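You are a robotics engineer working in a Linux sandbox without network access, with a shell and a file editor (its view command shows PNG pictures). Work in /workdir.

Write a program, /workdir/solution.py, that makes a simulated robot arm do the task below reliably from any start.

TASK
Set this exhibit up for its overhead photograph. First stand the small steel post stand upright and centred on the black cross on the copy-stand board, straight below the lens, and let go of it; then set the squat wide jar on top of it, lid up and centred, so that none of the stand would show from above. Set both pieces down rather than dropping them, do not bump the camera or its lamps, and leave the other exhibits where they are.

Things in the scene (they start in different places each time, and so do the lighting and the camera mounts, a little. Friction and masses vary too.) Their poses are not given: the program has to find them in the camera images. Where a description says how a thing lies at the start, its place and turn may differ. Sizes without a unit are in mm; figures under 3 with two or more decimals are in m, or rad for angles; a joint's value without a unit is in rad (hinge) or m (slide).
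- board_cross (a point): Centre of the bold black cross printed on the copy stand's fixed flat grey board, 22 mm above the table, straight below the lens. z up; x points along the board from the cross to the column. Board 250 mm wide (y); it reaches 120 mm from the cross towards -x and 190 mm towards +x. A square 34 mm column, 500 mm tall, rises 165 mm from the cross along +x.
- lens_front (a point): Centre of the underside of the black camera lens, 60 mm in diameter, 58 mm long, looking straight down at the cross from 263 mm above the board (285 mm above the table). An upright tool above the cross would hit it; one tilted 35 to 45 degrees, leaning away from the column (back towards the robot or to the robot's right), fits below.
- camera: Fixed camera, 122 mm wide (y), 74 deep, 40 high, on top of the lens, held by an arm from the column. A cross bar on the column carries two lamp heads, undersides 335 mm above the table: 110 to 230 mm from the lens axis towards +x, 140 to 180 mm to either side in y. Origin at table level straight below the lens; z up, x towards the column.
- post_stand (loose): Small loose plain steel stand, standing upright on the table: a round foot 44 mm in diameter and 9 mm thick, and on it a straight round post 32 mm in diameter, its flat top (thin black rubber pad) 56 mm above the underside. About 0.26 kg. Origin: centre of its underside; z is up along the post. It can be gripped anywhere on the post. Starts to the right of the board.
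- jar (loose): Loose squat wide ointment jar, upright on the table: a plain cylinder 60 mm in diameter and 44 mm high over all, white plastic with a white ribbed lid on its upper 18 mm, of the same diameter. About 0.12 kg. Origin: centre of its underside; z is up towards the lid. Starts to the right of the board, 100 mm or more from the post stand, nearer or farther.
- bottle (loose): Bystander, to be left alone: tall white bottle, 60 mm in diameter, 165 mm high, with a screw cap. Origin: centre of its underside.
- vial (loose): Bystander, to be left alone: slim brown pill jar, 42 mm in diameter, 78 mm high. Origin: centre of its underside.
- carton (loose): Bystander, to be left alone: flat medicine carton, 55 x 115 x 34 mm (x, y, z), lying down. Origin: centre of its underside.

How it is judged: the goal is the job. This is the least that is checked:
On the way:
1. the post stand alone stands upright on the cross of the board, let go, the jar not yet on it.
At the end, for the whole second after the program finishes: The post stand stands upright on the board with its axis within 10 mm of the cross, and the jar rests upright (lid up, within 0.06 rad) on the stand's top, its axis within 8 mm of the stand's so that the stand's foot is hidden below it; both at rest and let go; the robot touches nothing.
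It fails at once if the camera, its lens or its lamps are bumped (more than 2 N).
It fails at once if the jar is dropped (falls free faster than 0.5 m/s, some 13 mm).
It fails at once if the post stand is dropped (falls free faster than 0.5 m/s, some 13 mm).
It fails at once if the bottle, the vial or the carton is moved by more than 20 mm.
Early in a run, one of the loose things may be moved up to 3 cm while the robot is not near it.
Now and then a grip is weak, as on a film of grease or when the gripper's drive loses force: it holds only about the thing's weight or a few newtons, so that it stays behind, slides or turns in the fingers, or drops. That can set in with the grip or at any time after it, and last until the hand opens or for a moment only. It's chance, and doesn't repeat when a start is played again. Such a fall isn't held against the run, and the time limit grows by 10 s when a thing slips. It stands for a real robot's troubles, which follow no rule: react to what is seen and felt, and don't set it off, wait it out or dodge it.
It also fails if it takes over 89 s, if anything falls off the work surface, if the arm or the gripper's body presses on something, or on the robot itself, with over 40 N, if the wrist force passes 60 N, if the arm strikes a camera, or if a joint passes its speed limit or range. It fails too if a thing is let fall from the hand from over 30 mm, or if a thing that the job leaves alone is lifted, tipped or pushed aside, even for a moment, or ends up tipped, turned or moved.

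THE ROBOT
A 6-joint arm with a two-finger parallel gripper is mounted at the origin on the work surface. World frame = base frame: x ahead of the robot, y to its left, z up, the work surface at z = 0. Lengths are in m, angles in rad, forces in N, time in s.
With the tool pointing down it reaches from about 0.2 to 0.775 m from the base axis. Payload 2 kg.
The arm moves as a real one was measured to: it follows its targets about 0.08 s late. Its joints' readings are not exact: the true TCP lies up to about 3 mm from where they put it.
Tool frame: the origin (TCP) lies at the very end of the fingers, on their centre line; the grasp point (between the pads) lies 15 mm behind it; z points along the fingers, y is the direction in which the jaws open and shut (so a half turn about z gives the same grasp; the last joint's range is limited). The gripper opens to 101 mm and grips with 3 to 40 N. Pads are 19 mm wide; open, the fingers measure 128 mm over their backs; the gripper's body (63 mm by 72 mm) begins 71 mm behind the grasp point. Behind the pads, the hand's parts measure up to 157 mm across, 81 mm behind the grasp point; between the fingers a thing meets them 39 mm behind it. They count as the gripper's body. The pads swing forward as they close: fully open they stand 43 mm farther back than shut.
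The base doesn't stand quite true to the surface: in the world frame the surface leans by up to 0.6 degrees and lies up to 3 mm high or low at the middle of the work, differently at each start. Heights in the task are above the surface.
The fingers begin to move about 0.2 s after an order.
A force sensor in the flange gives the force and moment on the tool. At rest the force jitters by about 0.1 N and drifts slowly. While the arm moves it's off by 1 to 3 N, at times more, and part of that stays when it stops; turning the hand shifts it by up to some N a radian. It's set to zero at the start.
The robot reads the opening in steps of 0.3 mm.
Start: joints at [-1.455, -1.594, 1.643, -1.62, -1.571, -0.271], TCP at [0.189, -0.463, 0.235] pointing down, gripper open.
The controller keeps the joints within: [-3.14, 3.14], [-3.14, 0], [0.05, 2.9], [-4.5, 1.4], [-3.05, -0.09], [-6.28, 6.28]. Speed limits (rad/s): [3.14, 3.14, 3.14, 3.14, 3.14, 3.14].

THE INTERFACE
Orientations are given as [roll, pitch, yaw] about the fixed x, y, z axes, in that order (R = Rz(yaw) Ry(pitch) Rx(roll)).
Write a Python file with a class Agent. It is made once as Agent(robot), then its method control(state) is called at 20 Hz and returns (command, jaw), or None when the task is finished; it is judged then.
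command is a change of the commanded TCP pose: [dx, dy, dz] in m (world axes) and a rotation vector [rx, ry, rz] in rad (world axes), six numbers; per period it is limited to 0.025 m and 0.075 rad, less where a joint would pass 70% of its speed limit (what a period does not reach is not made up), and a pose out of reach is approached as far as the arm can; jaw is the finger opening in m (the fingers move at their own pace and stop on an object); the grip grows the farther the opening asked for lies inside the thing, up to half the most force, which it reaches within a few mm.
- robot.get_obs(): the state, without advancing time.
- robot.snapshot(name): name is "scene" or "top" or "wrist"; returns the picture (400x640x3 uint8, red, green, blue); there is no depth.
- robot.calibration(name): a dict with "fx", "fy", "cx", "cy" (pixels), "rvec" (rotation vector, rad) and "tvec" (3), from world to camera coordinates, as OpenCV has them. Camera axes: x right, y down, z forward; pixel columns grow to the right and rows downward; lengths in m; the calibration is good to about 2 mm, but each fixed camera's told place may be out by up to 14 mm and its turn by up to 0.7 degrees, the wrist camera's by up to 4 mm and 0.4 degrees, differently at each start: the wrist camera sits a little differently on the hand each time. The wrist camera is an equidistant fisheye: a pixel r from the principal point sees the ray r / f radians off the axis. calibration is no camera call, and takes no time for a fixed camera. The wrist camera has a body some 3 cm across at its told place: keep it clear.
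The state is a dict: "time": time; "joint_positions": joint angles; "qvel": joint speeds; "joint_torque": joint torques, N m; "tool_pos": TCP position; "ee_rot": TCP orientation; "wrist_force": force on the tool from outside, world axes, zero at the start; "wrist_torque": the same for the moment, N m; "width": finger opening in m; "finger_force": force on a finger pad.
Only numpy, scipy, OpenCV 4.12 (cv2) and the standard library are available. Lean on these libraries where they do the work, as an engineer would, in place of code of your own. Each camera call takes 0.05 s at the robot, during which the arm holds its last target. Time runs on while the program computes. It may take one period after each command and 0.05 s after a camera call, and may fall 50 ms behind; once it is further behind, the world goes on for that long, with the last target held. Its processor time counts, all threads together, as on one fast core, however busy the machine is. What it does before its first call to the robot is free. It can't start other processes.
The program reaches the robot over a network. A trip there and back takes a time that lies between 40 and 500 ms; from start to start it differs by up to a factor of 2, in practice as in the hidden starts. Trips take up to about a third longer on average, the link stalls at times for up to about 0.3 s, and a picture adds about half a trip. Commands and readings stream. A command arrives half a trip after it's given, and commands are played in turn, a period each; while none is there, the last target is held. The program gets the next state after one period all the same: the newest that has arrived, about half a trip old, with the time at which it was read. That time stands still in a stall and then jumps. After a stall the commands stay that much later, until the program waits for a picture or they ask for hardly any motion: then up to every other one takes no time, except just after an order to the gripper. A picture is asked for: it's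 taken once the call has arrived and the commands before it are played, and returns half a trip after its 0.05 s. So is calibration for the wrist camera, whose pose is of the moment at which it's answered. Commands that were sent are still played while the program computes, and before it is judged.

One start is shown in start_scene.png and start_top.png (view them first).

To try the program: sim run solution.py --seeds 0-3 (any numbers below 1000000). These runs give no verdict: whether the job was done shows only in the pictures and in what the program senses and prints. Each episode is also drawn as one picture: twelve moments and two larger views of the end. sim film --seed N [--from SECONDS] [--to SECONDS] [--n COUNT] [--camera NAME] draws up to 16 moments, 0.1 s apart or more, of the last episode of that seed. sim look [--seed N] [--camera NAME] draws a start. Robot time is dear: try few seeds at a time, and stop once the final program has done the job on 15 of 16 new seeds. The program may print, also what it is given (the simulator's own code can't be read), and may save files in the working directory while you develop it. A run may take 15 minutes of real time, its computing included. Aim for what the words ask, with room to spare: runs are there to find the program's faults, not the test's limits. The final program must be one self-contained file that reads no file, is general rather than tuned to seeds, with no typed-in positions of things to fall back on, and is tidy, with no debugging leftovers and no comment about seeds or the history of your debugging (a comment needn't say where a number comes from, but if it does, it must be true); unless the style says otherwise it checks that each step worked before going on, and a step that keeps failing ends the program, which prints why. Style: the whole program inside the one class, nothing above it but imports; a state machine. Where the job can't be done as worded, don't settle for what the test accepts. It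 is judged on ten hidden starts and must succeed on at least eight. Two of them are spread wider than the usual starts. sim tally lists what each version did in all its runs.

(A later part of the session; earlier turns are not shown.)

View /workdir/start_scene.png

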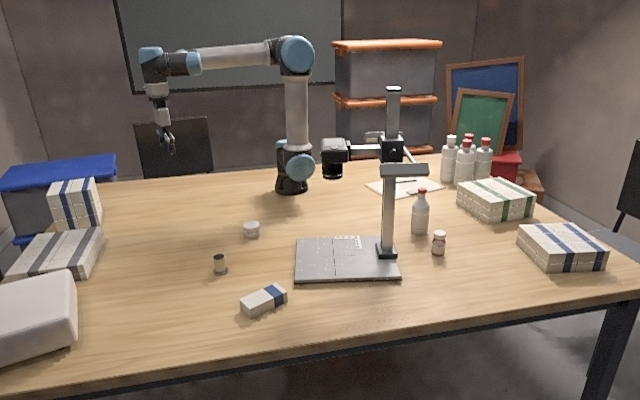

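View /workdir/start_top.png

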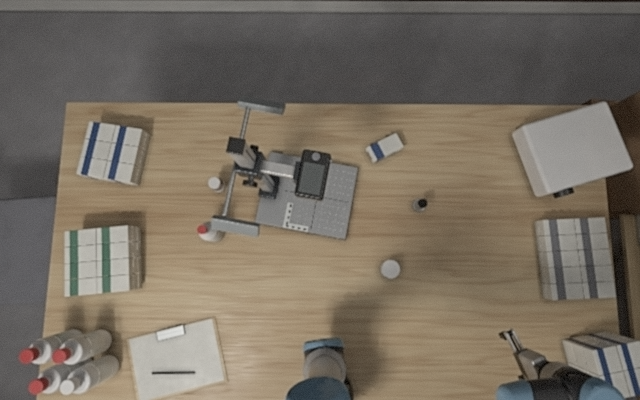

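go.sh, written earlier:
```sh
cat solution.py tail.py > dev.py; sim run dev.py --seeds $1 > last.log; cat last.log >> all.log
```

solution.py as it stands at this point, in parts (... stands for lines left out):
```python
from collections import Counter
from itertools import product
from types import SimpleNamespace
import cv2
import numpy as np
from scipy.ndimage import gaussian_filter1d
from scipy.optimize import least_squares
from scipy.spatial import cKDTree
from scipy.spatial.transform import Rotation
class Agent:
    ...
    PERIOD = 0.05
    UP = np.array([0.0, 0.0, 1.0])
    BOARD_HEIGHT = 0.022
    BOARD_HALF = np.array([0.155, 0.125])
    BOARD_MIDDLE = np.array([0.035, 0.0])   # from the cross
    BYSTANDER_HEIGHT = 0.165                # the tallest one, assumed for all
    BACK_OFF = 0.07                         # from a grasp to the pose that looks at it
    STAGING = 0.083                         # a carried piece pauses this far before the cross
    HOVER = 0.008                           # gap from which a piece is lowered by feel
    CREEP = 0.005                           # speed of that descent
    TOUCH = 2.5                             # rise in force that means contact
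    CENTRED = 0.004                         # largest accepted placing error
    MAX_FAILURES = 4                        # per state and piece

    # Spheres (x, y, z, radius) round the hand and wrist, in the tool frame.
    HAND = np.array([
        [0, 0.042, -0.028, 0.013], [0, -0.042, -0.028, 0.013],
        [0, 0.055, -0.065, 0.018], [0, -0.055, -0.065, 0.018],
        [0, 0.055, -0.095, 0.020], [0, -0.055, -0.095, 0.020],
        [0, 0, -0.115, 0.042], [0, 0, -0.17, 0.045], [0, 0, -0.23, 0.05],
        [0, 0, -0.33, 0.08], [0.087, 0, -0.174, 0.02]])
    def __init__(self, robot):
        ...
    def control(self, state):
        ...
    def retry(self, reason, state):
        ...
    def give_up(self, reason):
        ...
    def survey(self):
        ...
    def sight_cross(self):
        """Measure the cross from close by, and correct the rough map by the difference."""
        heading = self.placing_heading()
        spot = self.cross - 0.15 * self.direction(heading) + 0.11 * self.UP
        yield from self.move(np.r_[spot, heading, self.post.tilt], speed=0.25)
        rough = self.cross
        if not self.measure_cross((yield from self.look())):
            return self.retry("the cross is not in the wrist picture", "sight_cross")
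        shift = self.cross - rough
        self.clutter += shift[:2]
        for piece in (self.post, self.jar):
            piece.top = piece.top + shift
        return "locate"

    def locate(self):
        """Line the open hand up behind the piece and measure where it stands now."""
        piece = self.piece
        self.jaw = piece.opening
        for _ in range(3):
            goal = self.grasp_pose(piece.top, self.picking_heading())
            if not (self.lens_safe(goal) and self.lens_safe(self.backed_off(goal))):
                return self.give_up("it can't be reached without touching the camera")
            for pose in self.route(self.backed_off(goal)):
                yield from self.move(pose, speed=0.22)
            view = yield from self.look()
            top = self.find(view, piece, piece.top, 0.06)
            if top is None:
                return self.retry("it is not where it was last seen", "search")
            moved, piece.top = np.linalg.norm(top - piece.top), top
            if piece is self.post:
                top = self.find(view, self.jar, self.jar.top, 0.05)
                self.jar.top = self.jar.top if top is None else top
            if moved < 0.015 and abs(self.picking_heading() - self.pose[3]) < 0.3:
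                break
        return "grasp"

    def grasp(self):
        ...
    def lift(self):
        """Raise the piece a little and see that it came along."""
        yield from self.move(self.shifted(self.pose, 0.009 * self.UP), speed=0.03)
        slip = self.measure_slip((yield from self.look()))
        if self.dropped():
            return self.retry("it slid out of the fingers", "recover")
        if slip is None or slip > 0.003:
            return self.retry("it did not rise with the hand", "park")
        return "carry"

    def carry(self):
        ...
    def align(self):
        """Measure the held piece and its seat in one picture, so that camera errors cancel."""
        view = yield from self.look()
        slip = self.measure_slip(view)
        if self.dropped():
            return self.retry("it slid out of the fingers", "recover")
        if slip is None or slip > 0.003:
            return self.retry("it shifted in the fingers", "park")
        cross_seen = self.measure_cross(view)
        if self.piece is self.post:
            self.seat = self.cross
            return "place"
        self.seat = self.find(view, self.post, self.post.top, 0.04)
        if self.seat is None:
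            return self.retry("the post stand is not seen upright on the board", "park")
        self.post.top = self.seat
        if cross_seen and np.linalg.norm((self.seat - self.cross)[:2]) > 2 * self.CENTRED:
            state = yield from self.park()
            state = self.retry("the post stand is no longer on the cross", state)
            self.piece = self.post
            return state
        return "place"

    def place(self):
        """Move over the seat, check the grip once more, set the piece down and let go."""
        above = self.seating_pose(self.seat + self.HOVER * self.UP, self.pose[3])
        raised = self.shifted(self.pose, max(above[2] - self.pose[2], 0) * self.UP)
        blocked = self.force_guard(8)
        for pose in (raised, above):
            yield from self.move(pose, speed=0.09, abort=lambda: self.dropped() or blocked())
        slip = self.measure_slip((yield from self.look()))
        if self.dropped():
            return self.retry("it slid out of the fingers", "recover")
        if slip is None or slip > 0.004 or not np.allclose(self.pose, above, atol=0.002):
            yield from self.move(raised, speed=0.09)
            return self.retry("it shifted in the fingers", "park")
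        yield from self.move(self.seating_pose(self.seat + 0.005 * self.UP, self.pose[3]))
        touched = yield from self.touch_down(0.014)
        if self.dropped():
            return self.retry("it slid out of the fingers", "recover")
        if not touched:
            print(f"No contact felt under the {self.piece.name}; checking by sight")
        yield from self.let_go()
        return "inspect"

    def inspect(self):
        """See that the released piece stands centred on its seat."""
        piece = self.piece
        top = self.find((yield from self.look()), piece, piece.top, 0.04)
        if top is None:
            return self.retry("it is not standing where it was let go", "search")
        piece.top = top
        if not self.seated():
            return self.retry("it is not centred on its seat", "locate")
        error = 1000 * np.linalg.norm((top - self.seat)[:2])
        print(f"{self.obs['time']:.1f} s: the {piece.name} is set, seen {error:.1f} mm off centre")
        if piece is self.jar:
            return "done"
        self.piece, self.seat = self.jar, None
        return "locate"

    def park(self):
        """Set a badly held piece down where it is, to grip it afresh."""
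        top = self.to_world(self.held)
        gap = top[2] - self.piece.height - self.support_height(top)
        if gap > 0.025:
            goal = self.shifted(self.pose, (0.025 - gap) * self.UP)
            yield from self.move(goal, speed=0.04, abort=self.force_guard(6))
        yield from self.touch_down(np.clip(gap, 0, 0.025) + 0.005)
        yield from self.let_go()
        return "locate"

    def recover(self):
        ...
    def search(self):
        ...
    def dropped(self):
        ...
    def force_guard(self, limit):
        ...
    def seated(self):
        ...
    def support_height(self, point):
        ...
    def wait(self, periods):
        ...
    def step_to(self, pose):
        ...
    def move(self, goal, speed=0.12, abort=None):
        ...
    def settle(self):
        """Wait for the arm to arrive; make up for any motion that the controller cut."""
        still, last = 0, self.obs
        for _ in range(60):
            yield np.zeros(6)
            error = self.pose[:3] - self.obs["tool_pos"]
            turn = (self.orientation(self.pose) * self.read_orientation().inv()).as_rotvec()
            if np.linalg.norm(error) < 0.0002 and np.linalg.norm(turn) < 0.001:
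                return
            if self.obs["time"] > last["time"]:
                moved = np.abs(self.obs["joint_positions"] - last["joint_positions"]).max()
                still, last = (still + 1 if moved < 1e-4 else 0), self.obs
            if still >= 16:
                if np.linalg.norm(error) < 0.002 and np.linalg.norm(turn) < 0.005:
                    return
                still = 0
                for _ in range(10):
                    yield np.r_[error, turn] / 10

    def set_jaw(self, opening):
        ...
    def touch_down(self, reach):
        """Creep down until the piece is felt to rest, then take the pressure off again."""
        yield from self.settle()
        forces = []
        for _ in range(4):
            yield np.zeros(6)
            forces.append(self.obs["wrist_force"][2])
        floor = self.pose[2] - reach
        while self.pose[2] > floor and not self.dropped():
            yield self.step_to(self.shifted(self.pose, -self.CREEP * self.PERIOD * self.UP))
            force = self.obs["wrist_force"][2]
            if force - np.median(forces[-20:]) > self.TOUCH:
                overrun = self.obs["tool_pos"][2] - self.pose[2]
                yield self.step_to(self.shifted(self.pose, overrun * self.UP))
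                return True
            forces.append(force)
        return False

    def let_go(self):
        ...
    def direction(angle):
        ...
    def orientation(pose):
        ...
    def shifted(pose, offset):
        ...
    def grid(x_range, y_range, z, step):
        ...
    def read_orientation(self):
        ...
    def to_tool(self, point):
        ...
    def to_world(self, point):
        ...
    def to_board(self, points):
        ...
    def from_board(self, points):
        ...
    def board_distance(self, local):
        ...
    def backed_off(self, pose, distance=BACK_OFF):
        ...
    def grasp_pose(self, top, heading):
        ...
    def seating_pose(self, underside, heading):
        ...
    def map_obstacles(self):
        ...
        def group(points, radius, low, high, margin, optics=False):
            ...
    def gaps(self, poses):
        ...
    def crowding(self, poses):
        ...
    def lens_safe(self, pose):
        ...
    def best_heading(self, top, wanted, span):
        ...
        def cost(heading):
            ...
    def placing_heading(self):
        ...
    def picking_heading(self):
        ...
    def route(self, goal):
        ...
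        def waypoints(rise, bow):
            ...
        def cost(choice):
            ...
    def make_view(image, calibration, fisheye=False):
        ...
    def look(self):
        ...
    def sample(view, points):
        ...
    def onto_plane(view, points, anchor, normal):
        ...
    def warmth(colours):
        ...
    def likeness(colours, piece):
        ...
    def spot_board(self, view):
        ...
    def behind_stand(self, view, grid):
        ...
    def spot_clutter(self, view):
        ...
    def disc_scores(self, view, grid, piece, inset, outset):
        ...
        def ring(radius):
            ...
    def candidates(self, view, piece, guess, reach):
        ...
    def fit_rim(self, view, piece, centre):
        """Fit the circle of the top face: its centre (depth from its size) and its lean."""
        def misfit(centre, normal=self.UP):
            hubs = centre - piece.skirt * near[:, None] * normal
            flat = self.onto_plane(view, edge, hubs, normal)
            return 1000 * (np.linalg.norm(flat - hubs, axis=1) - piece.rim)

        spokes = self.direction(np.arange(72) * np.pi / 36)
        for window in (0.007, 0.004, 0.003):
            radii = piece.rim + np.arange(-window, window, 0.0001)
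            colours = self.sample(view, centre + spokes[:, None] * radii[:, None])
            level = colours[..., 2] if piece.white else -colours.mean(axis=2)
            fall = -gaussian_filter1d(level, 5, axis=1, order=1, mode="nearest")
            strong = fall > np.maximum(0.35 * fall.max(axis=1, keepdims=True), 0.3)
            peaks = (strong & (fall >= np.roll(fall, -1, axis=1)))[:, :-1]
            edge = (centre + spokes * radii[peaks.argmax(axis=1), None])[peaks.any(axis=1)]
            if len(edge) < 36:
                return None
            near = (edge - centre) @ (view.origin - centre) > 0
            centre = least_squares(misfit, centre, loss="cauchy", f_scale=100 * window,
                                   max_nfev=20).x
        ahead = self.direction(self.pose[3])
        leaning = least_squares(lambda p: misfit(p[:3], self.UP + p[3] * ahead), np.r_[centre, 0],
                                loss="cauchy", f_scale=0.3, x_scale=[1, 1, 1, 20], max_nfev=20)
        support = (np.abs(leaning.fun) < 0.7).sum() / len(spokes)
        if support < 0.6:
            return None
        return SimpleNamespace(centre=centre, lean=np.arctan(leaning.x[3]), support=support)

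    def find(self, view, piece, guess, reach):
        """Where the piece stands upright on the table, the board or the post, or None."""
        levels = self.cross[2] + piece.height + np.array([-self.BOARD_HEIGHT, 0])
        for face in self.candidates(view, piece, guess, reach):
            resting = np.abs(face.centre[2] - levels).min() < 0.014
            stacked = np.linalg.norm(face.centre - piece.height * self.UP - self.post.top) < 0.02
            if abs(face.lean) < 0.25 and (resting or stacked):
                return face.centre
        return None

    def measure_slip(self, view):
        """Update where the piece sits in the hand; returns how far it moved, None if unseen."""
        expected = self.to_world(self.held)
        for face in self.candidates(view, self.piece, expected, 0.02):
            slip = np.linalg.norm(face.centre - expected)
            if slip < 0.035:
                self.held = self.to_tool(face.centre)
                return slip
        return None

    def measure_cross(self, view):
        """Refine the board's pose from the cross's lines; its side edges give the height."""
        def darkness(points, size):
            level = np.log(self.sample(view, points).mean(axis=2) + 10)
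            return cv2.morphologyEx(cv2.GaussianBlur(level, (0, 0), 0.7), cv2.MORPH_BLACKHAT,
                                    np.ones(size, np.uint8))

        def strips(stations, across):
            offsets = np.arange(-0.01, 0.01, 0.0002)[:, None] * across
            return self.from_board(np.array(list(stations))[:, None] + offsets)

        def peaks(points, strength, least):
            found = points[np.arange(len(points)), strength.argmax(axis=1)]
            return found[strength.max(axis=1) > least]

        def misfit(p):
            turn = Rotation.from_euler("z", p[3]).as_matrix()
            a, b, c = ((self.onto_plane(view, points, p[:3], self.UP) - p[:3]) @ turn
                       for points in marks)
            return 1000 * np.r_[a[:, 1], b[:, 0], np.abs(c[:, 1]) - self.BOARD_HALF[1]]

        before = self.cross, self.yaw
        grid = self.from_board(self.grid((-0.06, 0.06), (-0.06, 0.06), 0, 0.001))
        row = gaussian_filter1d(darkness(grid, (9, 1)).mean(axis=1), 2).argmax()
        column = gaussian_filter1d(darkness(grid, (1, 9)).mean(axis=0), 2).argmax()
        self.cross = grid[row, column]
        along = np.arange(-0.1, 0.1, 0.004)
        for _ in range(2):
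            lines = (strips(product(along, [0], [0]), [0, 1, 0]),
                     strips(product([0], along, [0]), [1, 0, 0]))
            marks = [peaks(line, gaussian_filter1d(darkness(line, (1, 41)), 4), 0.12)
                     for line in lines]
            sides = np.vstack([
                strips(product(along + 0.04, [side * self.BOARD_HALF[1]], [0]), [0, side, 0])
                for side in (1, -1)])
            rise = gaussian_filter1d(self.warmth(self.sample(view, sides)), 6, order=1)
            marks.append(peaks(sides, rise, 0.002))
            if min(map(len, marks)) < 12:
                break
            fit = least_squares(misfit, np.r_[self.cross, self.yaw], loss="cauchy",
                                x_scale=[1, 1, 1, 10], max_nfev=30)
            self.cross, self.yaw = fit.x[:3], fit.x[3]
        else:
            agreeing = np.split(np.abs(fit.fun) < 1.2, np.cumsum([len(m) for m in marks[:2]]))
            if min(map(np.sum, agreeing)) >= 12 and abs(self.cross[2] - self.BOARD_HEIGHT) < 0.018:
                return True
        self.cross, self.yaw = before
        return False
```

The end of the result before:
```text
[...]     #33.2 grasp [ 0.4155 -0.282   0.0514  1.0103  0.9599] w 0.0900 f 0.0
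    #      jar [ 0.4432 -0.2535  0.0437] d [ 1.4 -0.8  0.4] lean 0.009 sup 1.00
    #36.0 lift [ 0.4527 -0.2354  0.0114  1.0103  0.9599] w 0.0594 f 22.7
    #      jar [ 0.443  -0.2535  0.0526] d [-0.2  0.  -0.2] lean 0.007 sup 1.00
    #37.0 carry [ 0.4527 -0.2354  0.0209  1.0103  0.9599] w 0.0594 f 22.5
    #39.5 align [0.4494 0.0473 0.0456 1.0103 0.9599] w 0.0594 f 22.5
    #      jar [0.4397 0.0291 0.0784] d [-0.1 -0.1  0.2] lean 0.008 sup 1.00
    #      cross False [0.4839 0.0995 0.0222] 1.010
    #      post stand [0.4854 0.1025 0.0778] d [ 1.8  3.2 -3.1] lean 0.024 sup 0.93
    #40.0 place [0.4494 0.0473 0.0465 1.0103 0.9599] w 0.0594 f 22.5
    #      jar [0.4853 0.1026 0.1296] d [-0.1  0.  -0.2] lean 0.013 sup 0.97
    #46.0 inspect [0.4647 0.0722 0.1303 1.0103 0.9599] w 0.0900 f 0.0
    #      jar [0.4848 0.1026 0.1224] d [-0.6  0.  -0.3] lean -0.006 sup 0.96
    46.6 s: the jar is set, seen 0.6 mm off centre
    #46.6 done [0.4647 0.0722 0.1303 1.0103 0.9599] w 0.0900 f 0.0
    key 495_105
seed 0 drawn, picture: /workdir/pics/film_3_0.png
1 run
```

```bash
cd /workdir; cat > show.py <<'E'
import pickle,sys,cv2,numpy as np
L,V=pickle.load(open('d/r%s.pkl'%sys.argv[1],'rb'))
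im=[]
for v in V:
    i=v[4]['image'][...,::-1]; i=cv2.resize(i[90:330,170:470],None,fx=1.25,fy=1.25,interpolation=2) if len(sys.argv)<3 else cv2.resize(i,None,fx=.6,fy=.6)
    cv2.putText(i,'%s %.1f'%(v[0],v[2]),(5,15),0,.5,(0,255,255)); im.append(i)
while len(im)%5: im.append(im[0]*0)
cv2.imwrite('m.png',np.vstack([np.hstack(im[i:i+5]) for i in range(0,len(im),5)]))
E
cat > tr.py <<'E'
import pickle,sys,numpy as np
L,V=pickle.load(open('d/r%s.pkl'%sys.argv[1],'rb'))
for s,p,o,po,j in L[::int(sys.argv[4]) if len(sys.argv)>4 else 1]:
    if float(sys.argv[2])<=o['time']<=float(sys.argv[3]): print(s,'%.2f cmd %.1f z %.1f'%(o['time'],po[2]*1e3,o['tool_pos'][2]*1e3),o['wrist_force'].round(1),'%.1f %.1f %.0f'%(o['width']*1e3,o['finger_force'],j*1e3))
E
python3 show.py 495_105; python3 tr.py 495_105 9.6 12.4 3; python3 tr.py 495_105 17.2 19.5 4; python3 tr.py 495_105 23.2 29 2; python3 tr.py 495_105 42 45.5 2
```

View /workdir/m.png

View /workdir/pics/film_3_0.png

```text
grasp 9.68 cmd 26.0 z 26.2 [-6.  -7.2 -1.8] 31.0 20.8 20
grasp 9.84 cmd 26.0 z 26.1 [-6.  -7.5 -1.7] 31.0 20.8 20
lift 10.27 cmd 26.4 z 26.1 [-5.5 -6.9 -2.4] 31.2 16.1 20
lift 10.43 cmd 31.5 z 26.1 [-5.3 -7.2 -2.2] 31.2 16.1 20
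lift 10.58 cmd 35.0 z 27.7 [-5.4 -7.  -5.1] 31.2 16.0 20
lift 10.72 cmd 35.0 z 32.2 [-5.8 -6.5 -4.3] 31.2 16.0 20
lift 10.87 cmd 35.0 z 34.8 [-5.8 -6.2 -5.1] 31.2 15.9 20
park 11.30 cmd 35.0 z 34.9 [-5.4 -6.4 -5.1] 31.2 16.0 20
park 11.43 cmd 35.0 z 34.9 [-5.3 -6.4 -5.1] 31.2 16.0 20
park 11.60 cmd 34.2 z 34.9 [-5.6 -6.4 -5.3] 31.2 16.0 20
park 11.73 cmd 33.5 z 34.8 [-5.8 -6.6 -3.6] 31.2 16.1 20
park 11.89 cmd 34.4 z 34.2 [-5.9 -6.8 -2.6] 31.2 16.2 66
park 12.05 cmd 34.4 z 33.6 [-5.7 -6.7 -3.4] 31.2 16.2 66
park 12.18 cmd 34.4 z 34.3 [-5.3 -6.3 -5.4] 31.2 16.0 66
park 12.35 cmd 34.4 z 34.4 [-5.5 -6.4 -3.9] 42.6 0.0 66
lift 17.50 cmd 28.3 z 26.8 [-6.1 -6.8 -1.8] 31.0 20.7 20
lift 17.70 cmd 35.2 z 26.9 [-5.6 -6.5 -5.9] 31.0 20.4 20
lift 17.91 cmd 35.6 z 32.6 [-5.4 -6.2 -7.1] 31.0 20.4 20
lift 18.12 cmd 35.6 z 35.3 [-5.2 -6.3 -6.6] 31.0 20.4 20
lift 18.31 cmd 35.6 z 35.3 [-5.3 -6.7 -6.5] 31.0 20.4 20
lift 18.49 cmd 35.6 z 35.3 [-5.1 -6.4 -6.7] 31.0 20.4 20
lift 18.71 cmd 35.6 z 35.3 [-5.2 -6.3 -6.6] 31.0 20.4 20
lift 18.92 cmd 35.6 z 35.3 [-5.3 -6.3 -6.9] 31.0 20.4 20
carry 19.38 cmd 36.8 z 35.3 [-5.3 -6.4 -6.8] 31.0 20.4 20
place 23.27 cmd 53.4 z 53.9 [-6.  -6.5 -6.9] 31.0 20.4 20
place 23.36 cmd 53.4 z 53.4 [-5.4 -6.  -6.7] 31.0 20.4 20
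place 23.46 cmd 53.4 z 53.2 [-5.5 -6.1 -6.2] 31.0 20.4 20
place 23.57 cmd 53.4 z 53.1 [-5.4 -6.7 -6.6] 31.0 20.4 20
place 23.67 cmd 53.4 z 53.1 [-5.9 -6.9 -6.7] 31.0 20.4 20
place 23.76 cmd 53.4 z 53.1 [-5.6 -6.9 -6.5] 31.0 20.4 20
place 23.85 cmd 53.4 z 53.1 [-5.8 -6.8 -6.6] 31.0 20.4 20
place 23.97 cmd 53.4 z 53.1 [-5.8 -6.8 -6.5] 31.0 20.4 20
place 24.06 cmd 53.4 z 53.1 [-5.8 -7.  -6.6] 31.0 20.4 20
place 24.06 cmd 53.4 z 53.1 [-5.8 -7.  -6.6] 31.0 20.4 20
place 24.06 cmd 53.4 z 53.1 [-5.8 -7.  -6.6] 31.0 20.4 20
place 24.35 cmd 53.4 z 53.1 [-5.6 -6.8 -6.7] 31.0 20.4 20
place 24.44 cmd 53.4 z 53.2 [-5.7 -6.8 -6.6] 31.0 20.4 20
place 24.50 cmd 53.4 z 53.1 [-5.7 -7.  -6.6] 31.0 20.4 20
place 24.66 cmd 53.4 z 53.1 [-5.6 -6.7 -6.7] 31.0 20.4 20
place 25.02 cmd 52.8 z 53.1 [-5.8 -6.6 -6.4] 31.0 20.4 20
place 25.12 cmd 50.9 z 53.1 [-5.9 -7.2 -6.5] 31.0 20.4 20
place 25.22 cmd 50.9 z 53.0 [-5.7 -7.1 -6. ] 31.0 20.4 20
place 25.30 cmd 50.9 z 51.7 [-5.9 -6.7 -6.4] 31.0 20.4 20
place 25.41 cmd 50.9 z 50.7 [-5.4 -6.2 -6.5] 31.0 20.4 20
place 25.52 cmd 50.9 z 50.7 [-5.4 -6.3 -6.4] 31.0 20.4 20
place 25.58 cmd 50.9 z 50.7 [-5.2 -6.4 -6.5] 31.0 20.4 20
place 25.69 cmd 50.9 z 50.7 [-5.4 -6.5 -6.1] 31.0 20.4 20
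place 25.78 cmd 50.9 z 50.7 [-5.2 -6.4 -6.2] 31.0 20.4 20
place 25.78 cmd 50.9 z 50.7 [-5.2 -6.4 -6.2] 31.0 20.4 20
place 26.02 cmd 50.9 z 50.7 [-5.4 -6.5 -6.3] 31.0 20.4 20
place 26.11 cmd 50.9 z 50.7 [-5.3 -6.6 -6. ] 31.0 20.4 20
place 26.21 cmd 50.9 z 50.7 [-5.4 -6.6 -6.2] 31.0 20.4 20
place 26.31 cmd 50.9 z 50.7 [-5.3 -6.7 -6.4] 31.0 20.4 20
place 26.41 cmd 50.9 z 50.7 [-5.4 -6.6 -6.4] 31.0 20.4 20
place 26.51 cmd 50.9 z 50.7 [-5.4 -6.6 -6.2] 31.0 20.4 20
place 26.62 cmd 50.7 z 50.7 [-5.4 -6.6 -6.4] 31.0 20.4 20
place 26.70 cmd 50.2 z 50.7 [-5.3 -6.5 -6.3] 31.0 20.4 20
place 26.82 cmd 49.7 z 50.6 [-5.4 -6.7 -6.1] 31.0 20.4 20
place 26.90 cmd 49.2 z 50.3 [-5.8 -6.9 -6.3] 31.0 20.4 20
place 26.92 cmd 48.7 z 50.3 [-5.6 -6.6 -6.4] 31.0 20.4 20
place 26.92 cmd 48.2 z 50.3 [-5.6 -6.6 -6.4] 31.0 20.4 20
place 27.22 cmd 47.7 z 49.4 [-5.5 -6.5 -6.6] 31.0 20.4 20
place 27.32 cmd 47.2 z 49.2 [-5.7 -6.6 -4.7] 31.0 20.5 20
place 27.42 cmd 49.1 z 49.1 [-6.8 -6.8  1.3] 31.0 20.9 66
place 27.49 cmd 49.1 z 49.0 [-7.6 -6.6  5.6] 31.0 21.2 66
place 27.61 cmd 49.1 z 48.9 [-9.4 -7.1 11.8] 31.0 21.7 66
place 27.70 cmd 49.1 z 48.8 [-10.4  -7.4  16.5] 31.0 22.1 66
place 27.81 cmd 49.1 z 49.1 [-4.9 -6.3 -2. ] 31.0 20.6 66
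place 27.91 cmd 49.1 z 49.2 [-5.2 -6.5 -3.8] 31.0 20.5 66
place 28.02 cmd 49.1 z 49.1 [-6.1 -6.3 -3.4] 39.2 0.0 66
place 28.11 cmd 49.1 z 49.1 [-6.1 -6.5 -3.4] 50.8 0.0 66
place 28.21 cmd 49.1 z 49.1 [-5.9 -6.3 -3.3] 63.6 0.0 66
place 28.31 cmd 49.1 z 49.1 [-5.9 -6.5 -3.4] 65.9 0.0 66
place 28.42 cmd 49.1 z 49.1 [-6.2 -6.2 -3.1] 65.9 0.0 66
place 28.42 cmd 49.1 z 49.1 [-6.2 -6.2 -3.1] 65.9 0.0 66
place 28.42 cmd 49.1 z 49.1 [-6.2 -6.2 -3.1] 65.9 0.0 66
place 28.70 cmd 49.5 z 49.1 [-5.9 -6.5 -3.4] 65.9 0.0 66
place 28.82 cmd 52.3 z 49.1 [-5.8 -6.5 -3.5] 65.9 0.0 66
place 28.91 cmd 57.5 z 49.1 [-5.9 -6.3 -3.3] 65.9 0.0 66
place 42.07 cmd 97.0 z 96.9 [-5.1 -6.  -5.5] 59.4 22.5 48
place 42.43 cmd 96.3 z 96.9 [-5.1 -6.4 -5.7] 59.4 22.5 48
place 42.54 cmd 94.2 z 96.9 [-5.2 -6.3 -5.7] 59.4 22.5 48
place 42.63 cmd 94.2 z 96.8 [-5.3 -6.5 -5.4] 59.4 22.5 48
place 42.73 cmd 94.2 z 95.6 [-5.2 -6.2 -5.4] 59.4 22.5 48
place 42.83 cmd 94.2 z 94.3 [-4.8 -5.6 -5.3] 59.4 22.5 48
place 42.93 cmd 94.2 z 94.1 [-5.3 -5.7 -5. ] 59.4 22.5 48
place 43.04 cmd 94.0 z 94.1 [-5.4 -5.8 -5.1] 59.4 22.5 48
place 43.12 cmd 93.5 z 94.1 [-5.4 -6.  -4.9] 59.4 22.5 48
place 43.22 cmd 93.0 z 94.1 [-5.3 -6.  -4.9] 59.4 22.5 48
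place 43.34 cmd 92.5 z 93.7 [-5.4 -5.9 -5.2] 59.4 22.5 48
place 43.42 cmd 92.0 z 93.3 [-5.4 -5.8 -5.3] 59.4 22.5 48
place 43.53 cmd 91.5 z 92.8 [-5.5 -5.9 -5.2] 59.4 22.5 48
place 43.64 cmd 91.0 z 92.2 [-5.3 -6.  -4.9] 59.4 22.5 48
place 43.73 cmd 90.5 z 91.8 [-5.6 -5.7 -5.1] 59.4 22.5 48
place 43.84 cmd 90.0 z 91.2 [-5.7 -5.9 -5.1] 59.4 22.5 48
place 43.88 cmd 89.5 z 91.1 [-5.2 -6.1 -5.2] 59.4 22.5 48
place 44.04 cmd 89.0 z 90.2 [-5.7 -6.8 -4.2] 59.4 22.6 48
place 44.13 cmd 90.2 z 90.2 [-6.6 -6.7 -1.7] 59.4 22.7 48
place 44.23 cmd 90.2 z 90.0 [-7.4 -6.4  1.5] 59.4 22.8 90
place 44.33 cmd 90.2 z 89.6 [-7.7 -6.3  1.6] 59.4 22.8 90
place 44.44 cmd 90.2 z 89.4 [-5.5 -5.6 -5.8] 59.4 22.4 90
place 44.51 cmd 90.2 z 89.9 [-5.1 -5.9 -5.6] 59.4 22.4 90
place 44.63 cmd 90.2 z 90.1 [-5.6 -6.3 -3.9] 60.5 0.0 90
place 44.74 cmd 90.2 z 90.2 [-6.  -6.  -3.8] 73.8 0.0 90
place 44.83 cmd 90.2 z 90.2 [-5.5 -6.1 -3.7] 84.9 0.0 90
place 44.93 cmd 90.2 z 90.2 [-5.4 -5.6 -4. ] 90.0 0.0 90
place 45.04 cmd 90.2 z 90.2 [-5.4 -5.8 -4.1] 90.0 0.0 90
place 45.14 cmd 91.4 z 90.2 [-5.6 -5.9 -3.9] 90.0 0.0 90
place 45.24 cmd 94.9 z 90.2 [-5.5 -6.  -3.8] 90.0 0.0 90
place 45.34 cmd 100.2 z 90.5 [-5.4 -5.3 -4.2] 90.0 0.0 90
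place 45.44 cmd 106.8 z 92.5 [-5.  -5.7 -4.8] 90.0 0.0 90
```

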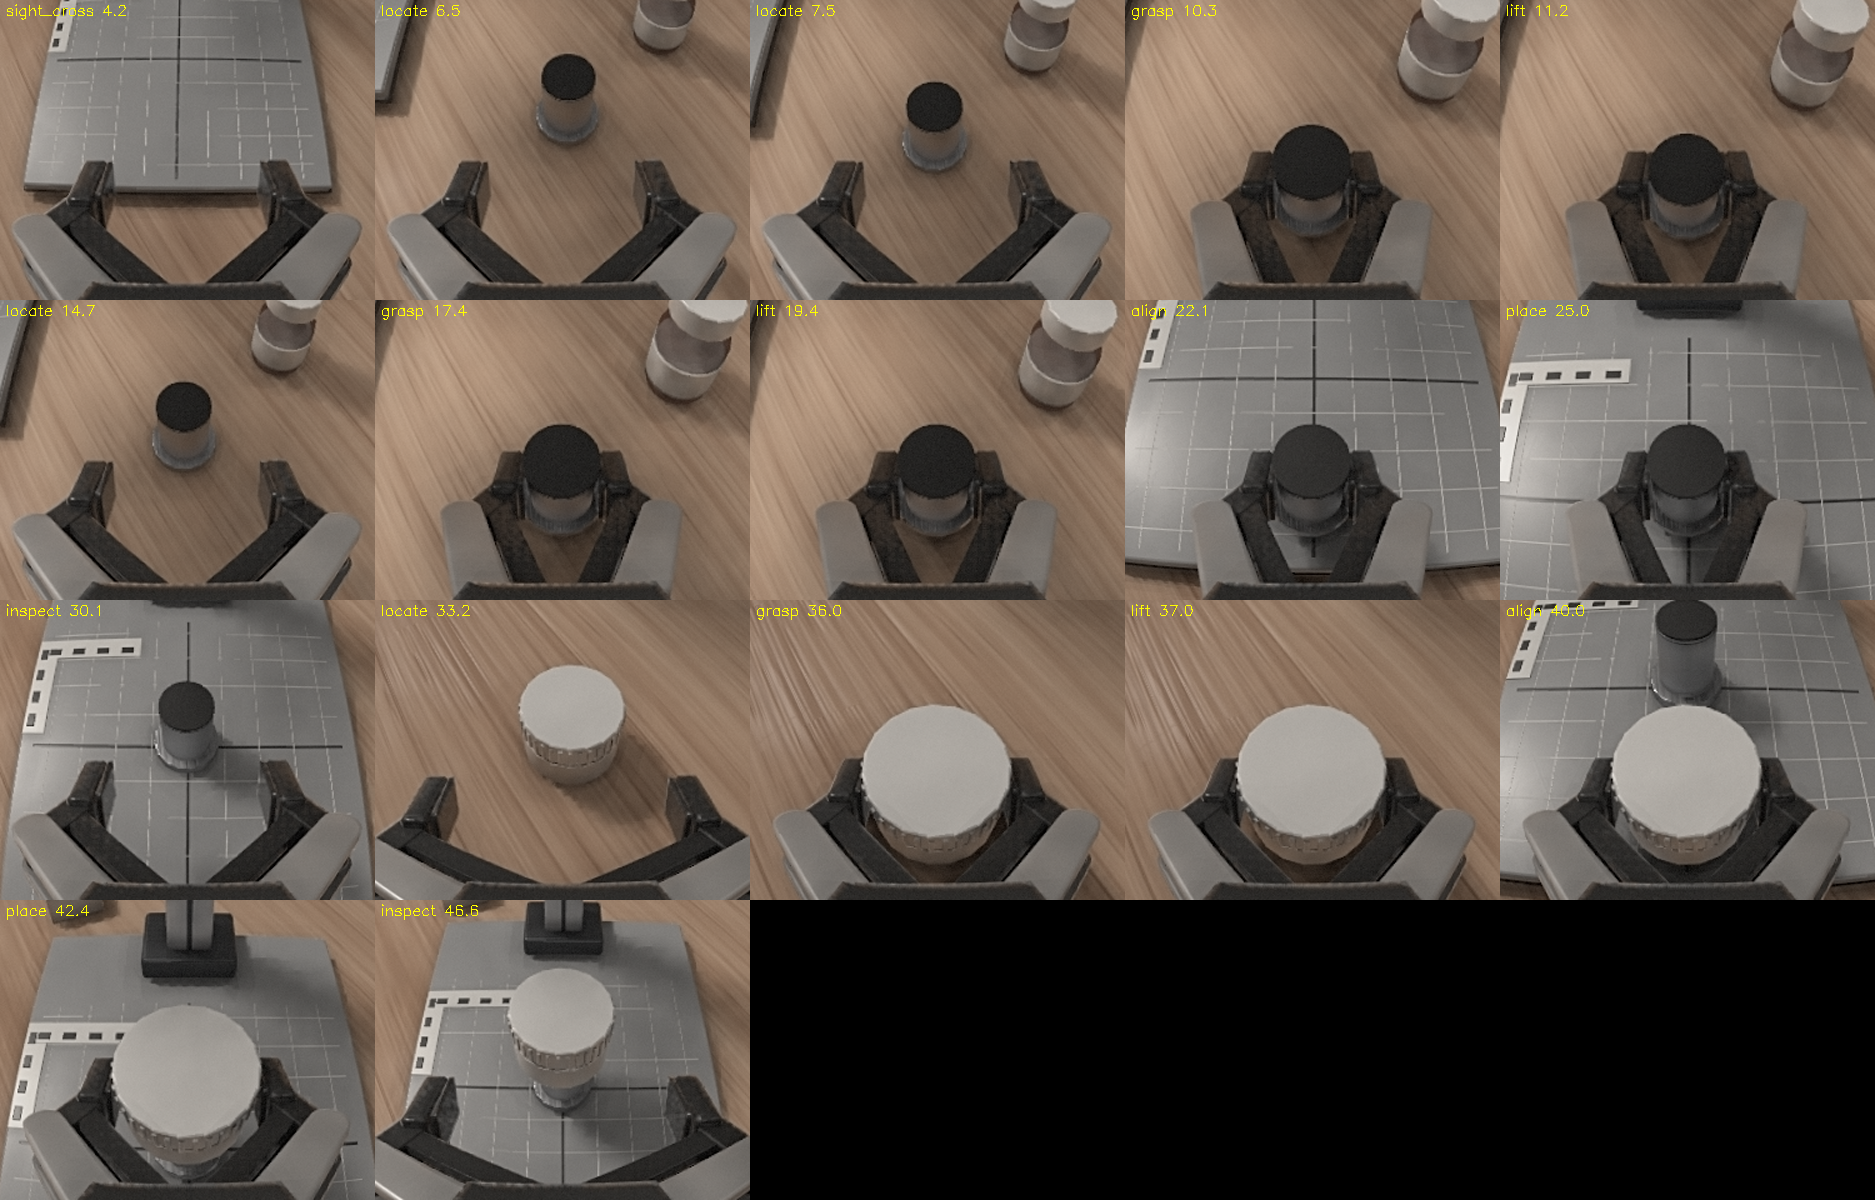

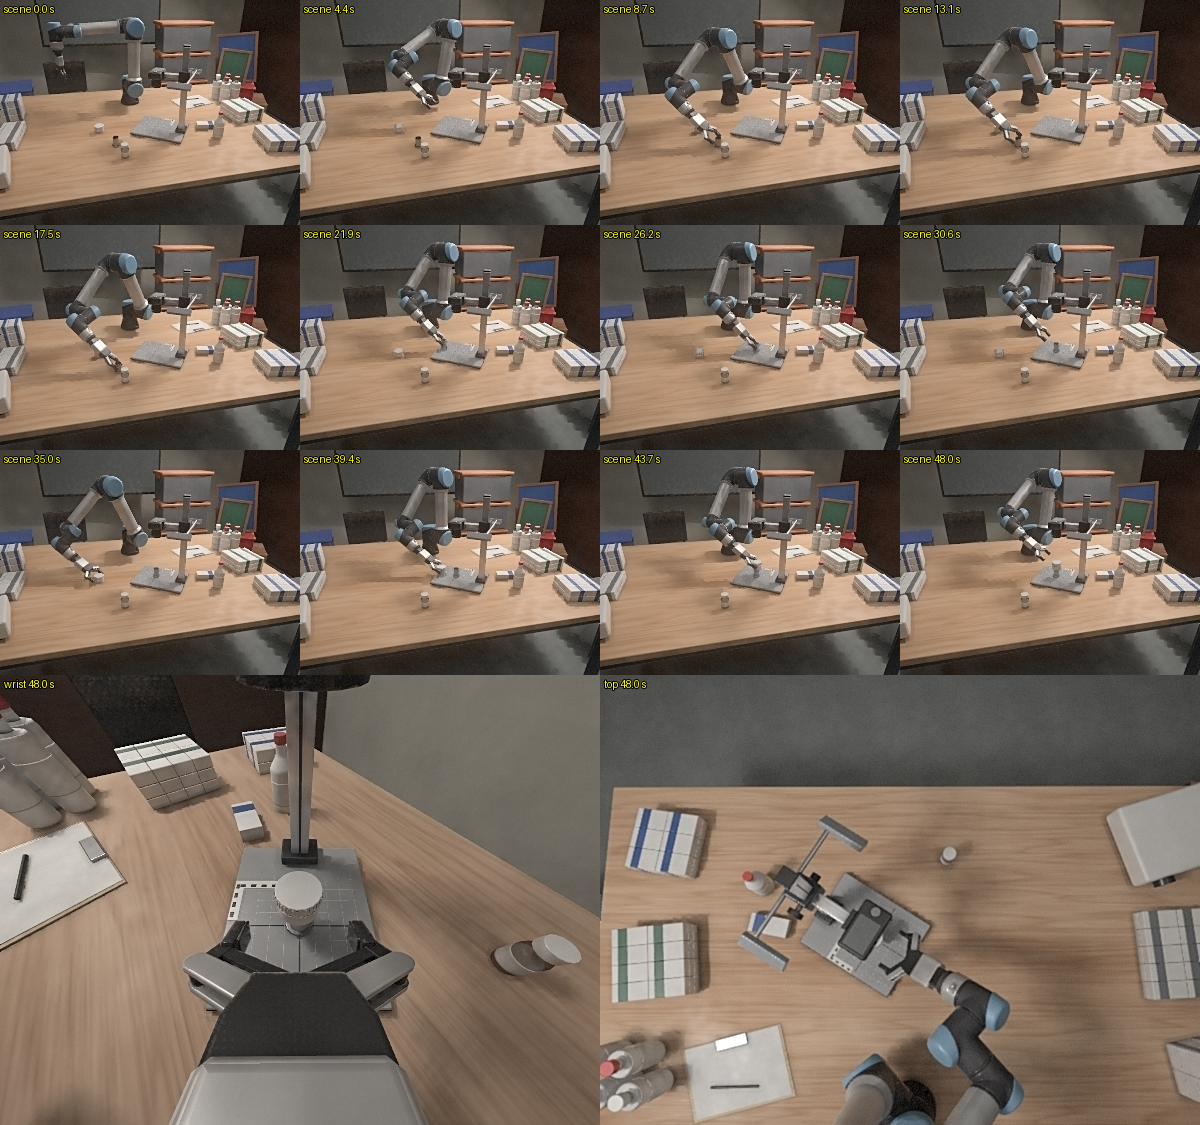

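```bash
cd /workdir; cat > ed.py <<'E'
s=open('solution.py').read()
def R(a,b):
    global s
    assert s.count(a)==1,a; s=s.replace(a,b); open('solution.py','w').write(s)
E
python3 - <<'E'
from ed import R
R('''    TOUCH = 2.5    ''','''    LEAD = 0.0007                           # how far its command may run ahead of the readings
    TOUCH = 2.0    ''')
R('''        if not self.measure_cross((yield from self.look())):
''','''        view = yield from self.look()
        if not self.measure_cross(view, self.spot_cross(view)):
''')
R('''        cross_seen = self.measure_cross(view)
        if self.piece is self.post:
            self.seat = self.cross
            return "place"
        self.seat = self.find(view, self.post, self.post.top, 0.04)
        if self.seat is None:
            return self.retry("the post stand is not seen upright on the board", "park")
        self.post.top = self.seat
        if cross_seen and np.linalg.norm((self.seat - self.cross)[:2]) > 2 * self.CENTRED:
            state = yield from self.park()
            state = self.retry("the post stand is no longer on the cross", state)
            self.piece = self.post
            return state
        return "place"
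''','''        self.measure_cross(view, self.cross)
        if self.piece is self.post:
            self.seat = self.cross
            return "place"
        top = self.find(view, self.post, self.post.top, 0.04)
        if top is None or np.linalg.norm((top - self.cross)[:2]) > self.CENTRED + 0.003:
            yield from self.park()
            self.piece, self.seat = self.post, self.cross
            return self.retry("it no longer stands on the cross", "search")
        self.seat = self.post.top = top
        return "place"
''')
R('''        if slip is None or slip > 0.004 or not np.allclose(self.pose, above, atol=0.002):
            yield from self.move(raised, speed=0.09)
            return self.retry("it shifted in the fingers", "park")
        yield from self.move(self.seating_pose(self.seat + 0.005 * self.UP, self.pose[3]))
        touched = yield from self.touch_down(0.014)
''','''        if slip is None or np.linalg.norm((self.to_world(self.held) - self.seat)[:2]) > 0.006:
            yield from self.move(raised, speed=0.09)
            return self.retry("it did not arrive over its seat", "park")
        lower = self.seating_pose(self.seat + 0.004 * self.UP, self.pose[3])
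        if lower[2] < self.pose[2]:
            yield from self.move(lower, speed=0.015)
        touched = yield from self.touch_down(0.012)
''')
R('''        top = self.find((yield from self.look()), piece, piece.top, 0.04)
''','''        view = yield from self.look()
        if piece is self.post and self.measure_cross(view, self.cross):
            self.seat = self.cross
        top = self.find(view, piece, piece.top, 0.04)
''')
R('''            if np.linalg.norm(error) < 0.0002 and np.linalg.norm(turn) < 0.001:
                return
''','''            arrived = np.linalg.norm(error) < 0.0007 and np.linalg.norm(turn) < 0.003
            if arrived and np.abs(self.obs["qvel"]).max() < 0.012:
                return
''')
R('''            if still >= 16:''','''            if still >= 20:''')
R('''        floor = self.pose[2] - reach
        while self.pose[2] > floor and not self.dropped():
            yield self.step_to(self.shifted(self.pose, -self.CREEP * self.PERIOD * self.UP))
            force = self.obs["wrist_force"][2]
            if force - np.median(forces[-20:]) > self.TOUCH:
                overrun = self.obs["tool_pos"][2] - self.pose[2]
                yield self.step_to(self.shifted(self.pose, overrun * self.UP))
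                return True
            forces.append(force)
''','''        floor, deadline = self.pose[2] - reach, self.obs["time"] + 1000 * reach
        sag = self.pose[2] - self.obs["tool_pos"][2]
        while self.pose[2] > floor and self.obs["time"] < deadline and not self.dropped():
            force = self.obs["wrist_force"][2]
            lead = self.obs["tool_pos"][2] + sag - self.pose[2]
            if force - np.median(forces[-30:]) > self.TOUCH:
                yield self.step_to(self.shifted(self.pose, lead * self.UP))
                return True
            forces.append(force)
            step = np.clip(self.LEAD - lead, 0, self.CREEP * self.PERIOD)
            yield self.step_to(self.shifted(self.pose, -step * self.UP))
''')
R('CREEP = 0.005','CREEP = 0.004'); R('LEAD = 0.0007','LEAD = 0.0009')
R('''        if gap > 0.025:
            goal = self.shifted(self.pose, (0.025 - gap) * self.UP)
            yield from self.move(goal, speed=0.04, abort=self.force_guard(6))
        yield from self.touch_down(np.clip(gap, 0, 0.025) + 0.005)
''','''        if gap > self.HOVER:
            goal = self.shifted(self.pose, (self.HOVER - gap) * self.UP)
            yield from self.move(goal, speed=0.025, abort=self.force_guard(6))
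        yield from self.touch_down(np.clip(gap, 0, self.HOVER) + 0.006)
''')
R('''            if abs(face.lean) < 0.25 and (resting or stacked):
                return face.centre
''','''            if abs(face.lean) > 0.25 or not (resting or stacked):
                continue
            if resting and self.board_distance(self.to_board(face.centre)) < 0:
                return self.onto_plane(view, face.centre, levels[1] * self.UP, self.UP)
            return face.centre
''')
R('''        """Update where the piece sits in the hand; returns how far it moved, None if unseen."""
        expected = self.to_world(self.held)
''','''        """Update where the piece sits in the hand; returns how far it moved, None if unseen.

        Motion along the line of sight is measured less well, so it counts for less.
        """
        expected = self.to_world(self.held)
        sight = (expected - view.origin) / np.linalg.norm(expected - view.origin)
''')
R('''            slip = np.linalg.norm(face.centre - expected)
            if slip < 0.035:
                self.held = self.to_tool(face.centre)
                return slip
''','''            slip = face.centre - expected
            if np.linalg.norm(slip) < 0.035:
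                self.held = self.to_tool(face.centre)
                return np.linalg.norm(slip - 0.7 * (slip @ sight) * sight)
''')
R('''        if slip is None or slip > 0.003:
            return self.retry("it did''','''        if slip is None or slip > self.SLIP:
            return self.retry("it did''')
R('slip > 0.003','slip > self.SLIP')
R('''    CENTRED =''','''    SLIP = 0.002                            # largest accepted shift in the fingers
    CENTRED =''')
R('support < 0.6','support < 0.5')
R('''    def measure_cross(self, view):
        """Refine the board's pose from the cross's lines; its side edges give the height."""
        def darkness(points, size):
            level = np.log(self.sample(view, points).mean(axis=2) + 10)
            return cv2.morphologyEx(cv2.GaussianBlur(level, (0, 0), 0.7), cv2.MORPH_BLACKHAT,
                                    np.ones(size, np.uint8))

''','''    def dark_lines(self, view, points, size):
        """The strength of dark lines narrower than the given size, in samples."""
        level = np.log(self.sample(view, points).mean(axis=2) + 10)
        return cv2.morphologyEx(cv2.GaussianBlur(level, (0, 0), 0.7), cv2.MORPH_BLACKHAT,
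                                np.ones(size, np.uint8))

    def spot_cross(self, view):
        """Where the darkest lines along and across the board meet."""
        grid = self.from_board(self.grid((-0.06, 0.06), (-0.06, 0.06), 0, 0.001))
        row = gaussian_filter1d(self.dark_lines(view, grid, (9, 1)).mean(axis=1), 2).argmax()
        column = gaussian_filter1d(self.dark_lines(view, grid, (1, 9)).mean(axis=0), 2).argmax()
        return grid[row, column]

    def measure_cross(self, view, guess):
        """Refine the board's pose from the cross's lines; its side edges give the height.

        Returns False, and keeps the last estimate, if too little of them is seen.
        """
''')
R('''        grid = self.from_board(self.grid((-0.06, 0.06), (-0.06, 0.06), 0, 0.001))
        row = gaussian_filter1d(darkness(grid, (9, 1)).mean(axis=1), 2).argmax()
        column = gaussian_filter1d(darkness(grid, (1, 9)).mean(axis=0), 2).argmax()
        self.cross = grid[row, column]
        along = np.arange(-0.1, 0.1, 0.004)
''','''        self.cross = guess
        along = np.arange(-0.105, 0.106, 0.0025)
''')
R('(darkness(line, (1, 41))','(self.dark_lines(view, line, (1, 41))')
E
sh go.sh 20-22; cat last.log
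```

```text
seed 20: ran (5.95 s, 0.3 s of it while the program computed)
  peaks (forces smoothed over 0.04 s; joint_speed as a share of its limit): {'wrist_N': 1.62, 'joint_speed': 0.33}
  printed:
    #0.0 survey [ 0.1886 -0.4631  0.235  -1.184   0.    ] w 0.1008 f 0.0
    #0.0 sight_cross [ 0.1888 -0.4629  0.2349 -1.1826  0.0005] w 0.1008 f 0.0
    Traceback (most recent call last):
      File "/workdir/dev.py", line 770, in control
        try: out=super().control(st)
                 ~~~~~~~~~~~~~~~^^^^
      File "/workdir/dev.py", line 83, in control
        return next(self.steps), self.jaw
               ~~~~^^^^^^^^^^^^
      File "/workdir/dev.py", line 130, in sight_cross
        if not self.measure_cross(view, self.spot_cross(view)):
               ~~~~~~~~~~~~~~~~~~^^^^^^^^^^^^^^^^^^^^^^^^^^^^^
    TypeError: Agent.measure_cross() takes 2 positional arguments but 3 were given
    
    key 625_-54
seed 21: ran (5.66 s, 0.28 s of it while the program computed)
  peaks (forces smoothed over 0.04 s; joint_speed as a share of its limit): {'wrist_N': 0.46, 'joint_speed': 0.35}
  printed:
    #0.0 survey [ 0.1886 -0.4631  0.235  -1.184   0.    ] w 0.1008 f 0.0
    #0.0 sight_cross [ 0.1888 -0.4628  0.2349 -1.1824  0.0006] w 0.1008 f 0.0
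    Traceback (most recent call last):
      File "/workdir/dev.py", line 770, in control
        try: out=super().control(st)
                 ~~~~~~~~~~~~~~~^^^^
      File "/workdir/dev.py", line 83, in control
        return next(self.steps), self.jaw
               ~~~~^^^^^^^^^^^^
      File "/workdir/dev.py", line 130, in sight_cross
        if not self.measure_cross(view, self.spot_cross(view)):
               ~~~~~~~~~~~~~~~~~~^^^^^^^^^^^^^^^^^^^^^^^^^^^^^
    TypeError: Agent.measure_cross() takes 2 positional arguments but 3 were given
    
    key 580_-9
seed 22: ran (6.39 s, 0.3 s of it while the program computed)
  peaks (forces smoothed over 0.04 s; joint_speed as a share of its limit): {'wrist_N': 0.32, 'joint_speed': 0.4}
  printed:
    #0.0 survey [ 0.1886 -0.4631  0.235  -1.184   0.    ] w 0.1008 f 0.0
    #0.0 sight_cross [ 0.1888 -0.4628  0.2349 -1.1826  0.0005] w 0.1008 f 0.0
    Traceback (most recent call last):
      File "/workdir/dev.py", line 770, in control
        try: out=super().control(st)
                 ~~~~~~~~~~~~~~~^^^^
      File "/workdir/dev.py", line 83, in control
        return next(self.steps), self.jaw
               ~~~~^^^^^^^^^^^^
      File "/workdir/dev.py", line 130, in sight_cross
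        if not self.measure_cross(view, self.spot_cross(view)):
               ~~~~~~~~~~~~~~~~~~^^^^^^^^^^^^^^^^^^^^^^^^^^^^^
    TypeError: Agent.measure_cross() takes 2 positional arguments but 3 were given
    
    key 485_25
seed 20 drawn, picture: /workdir/pics/film_6_20.png
seed 21 drawn, picture: /workdir/pics/film_6_21.png
seed 22 drawn, picture: /workdir/pics/film_6_22.png
3 run
```

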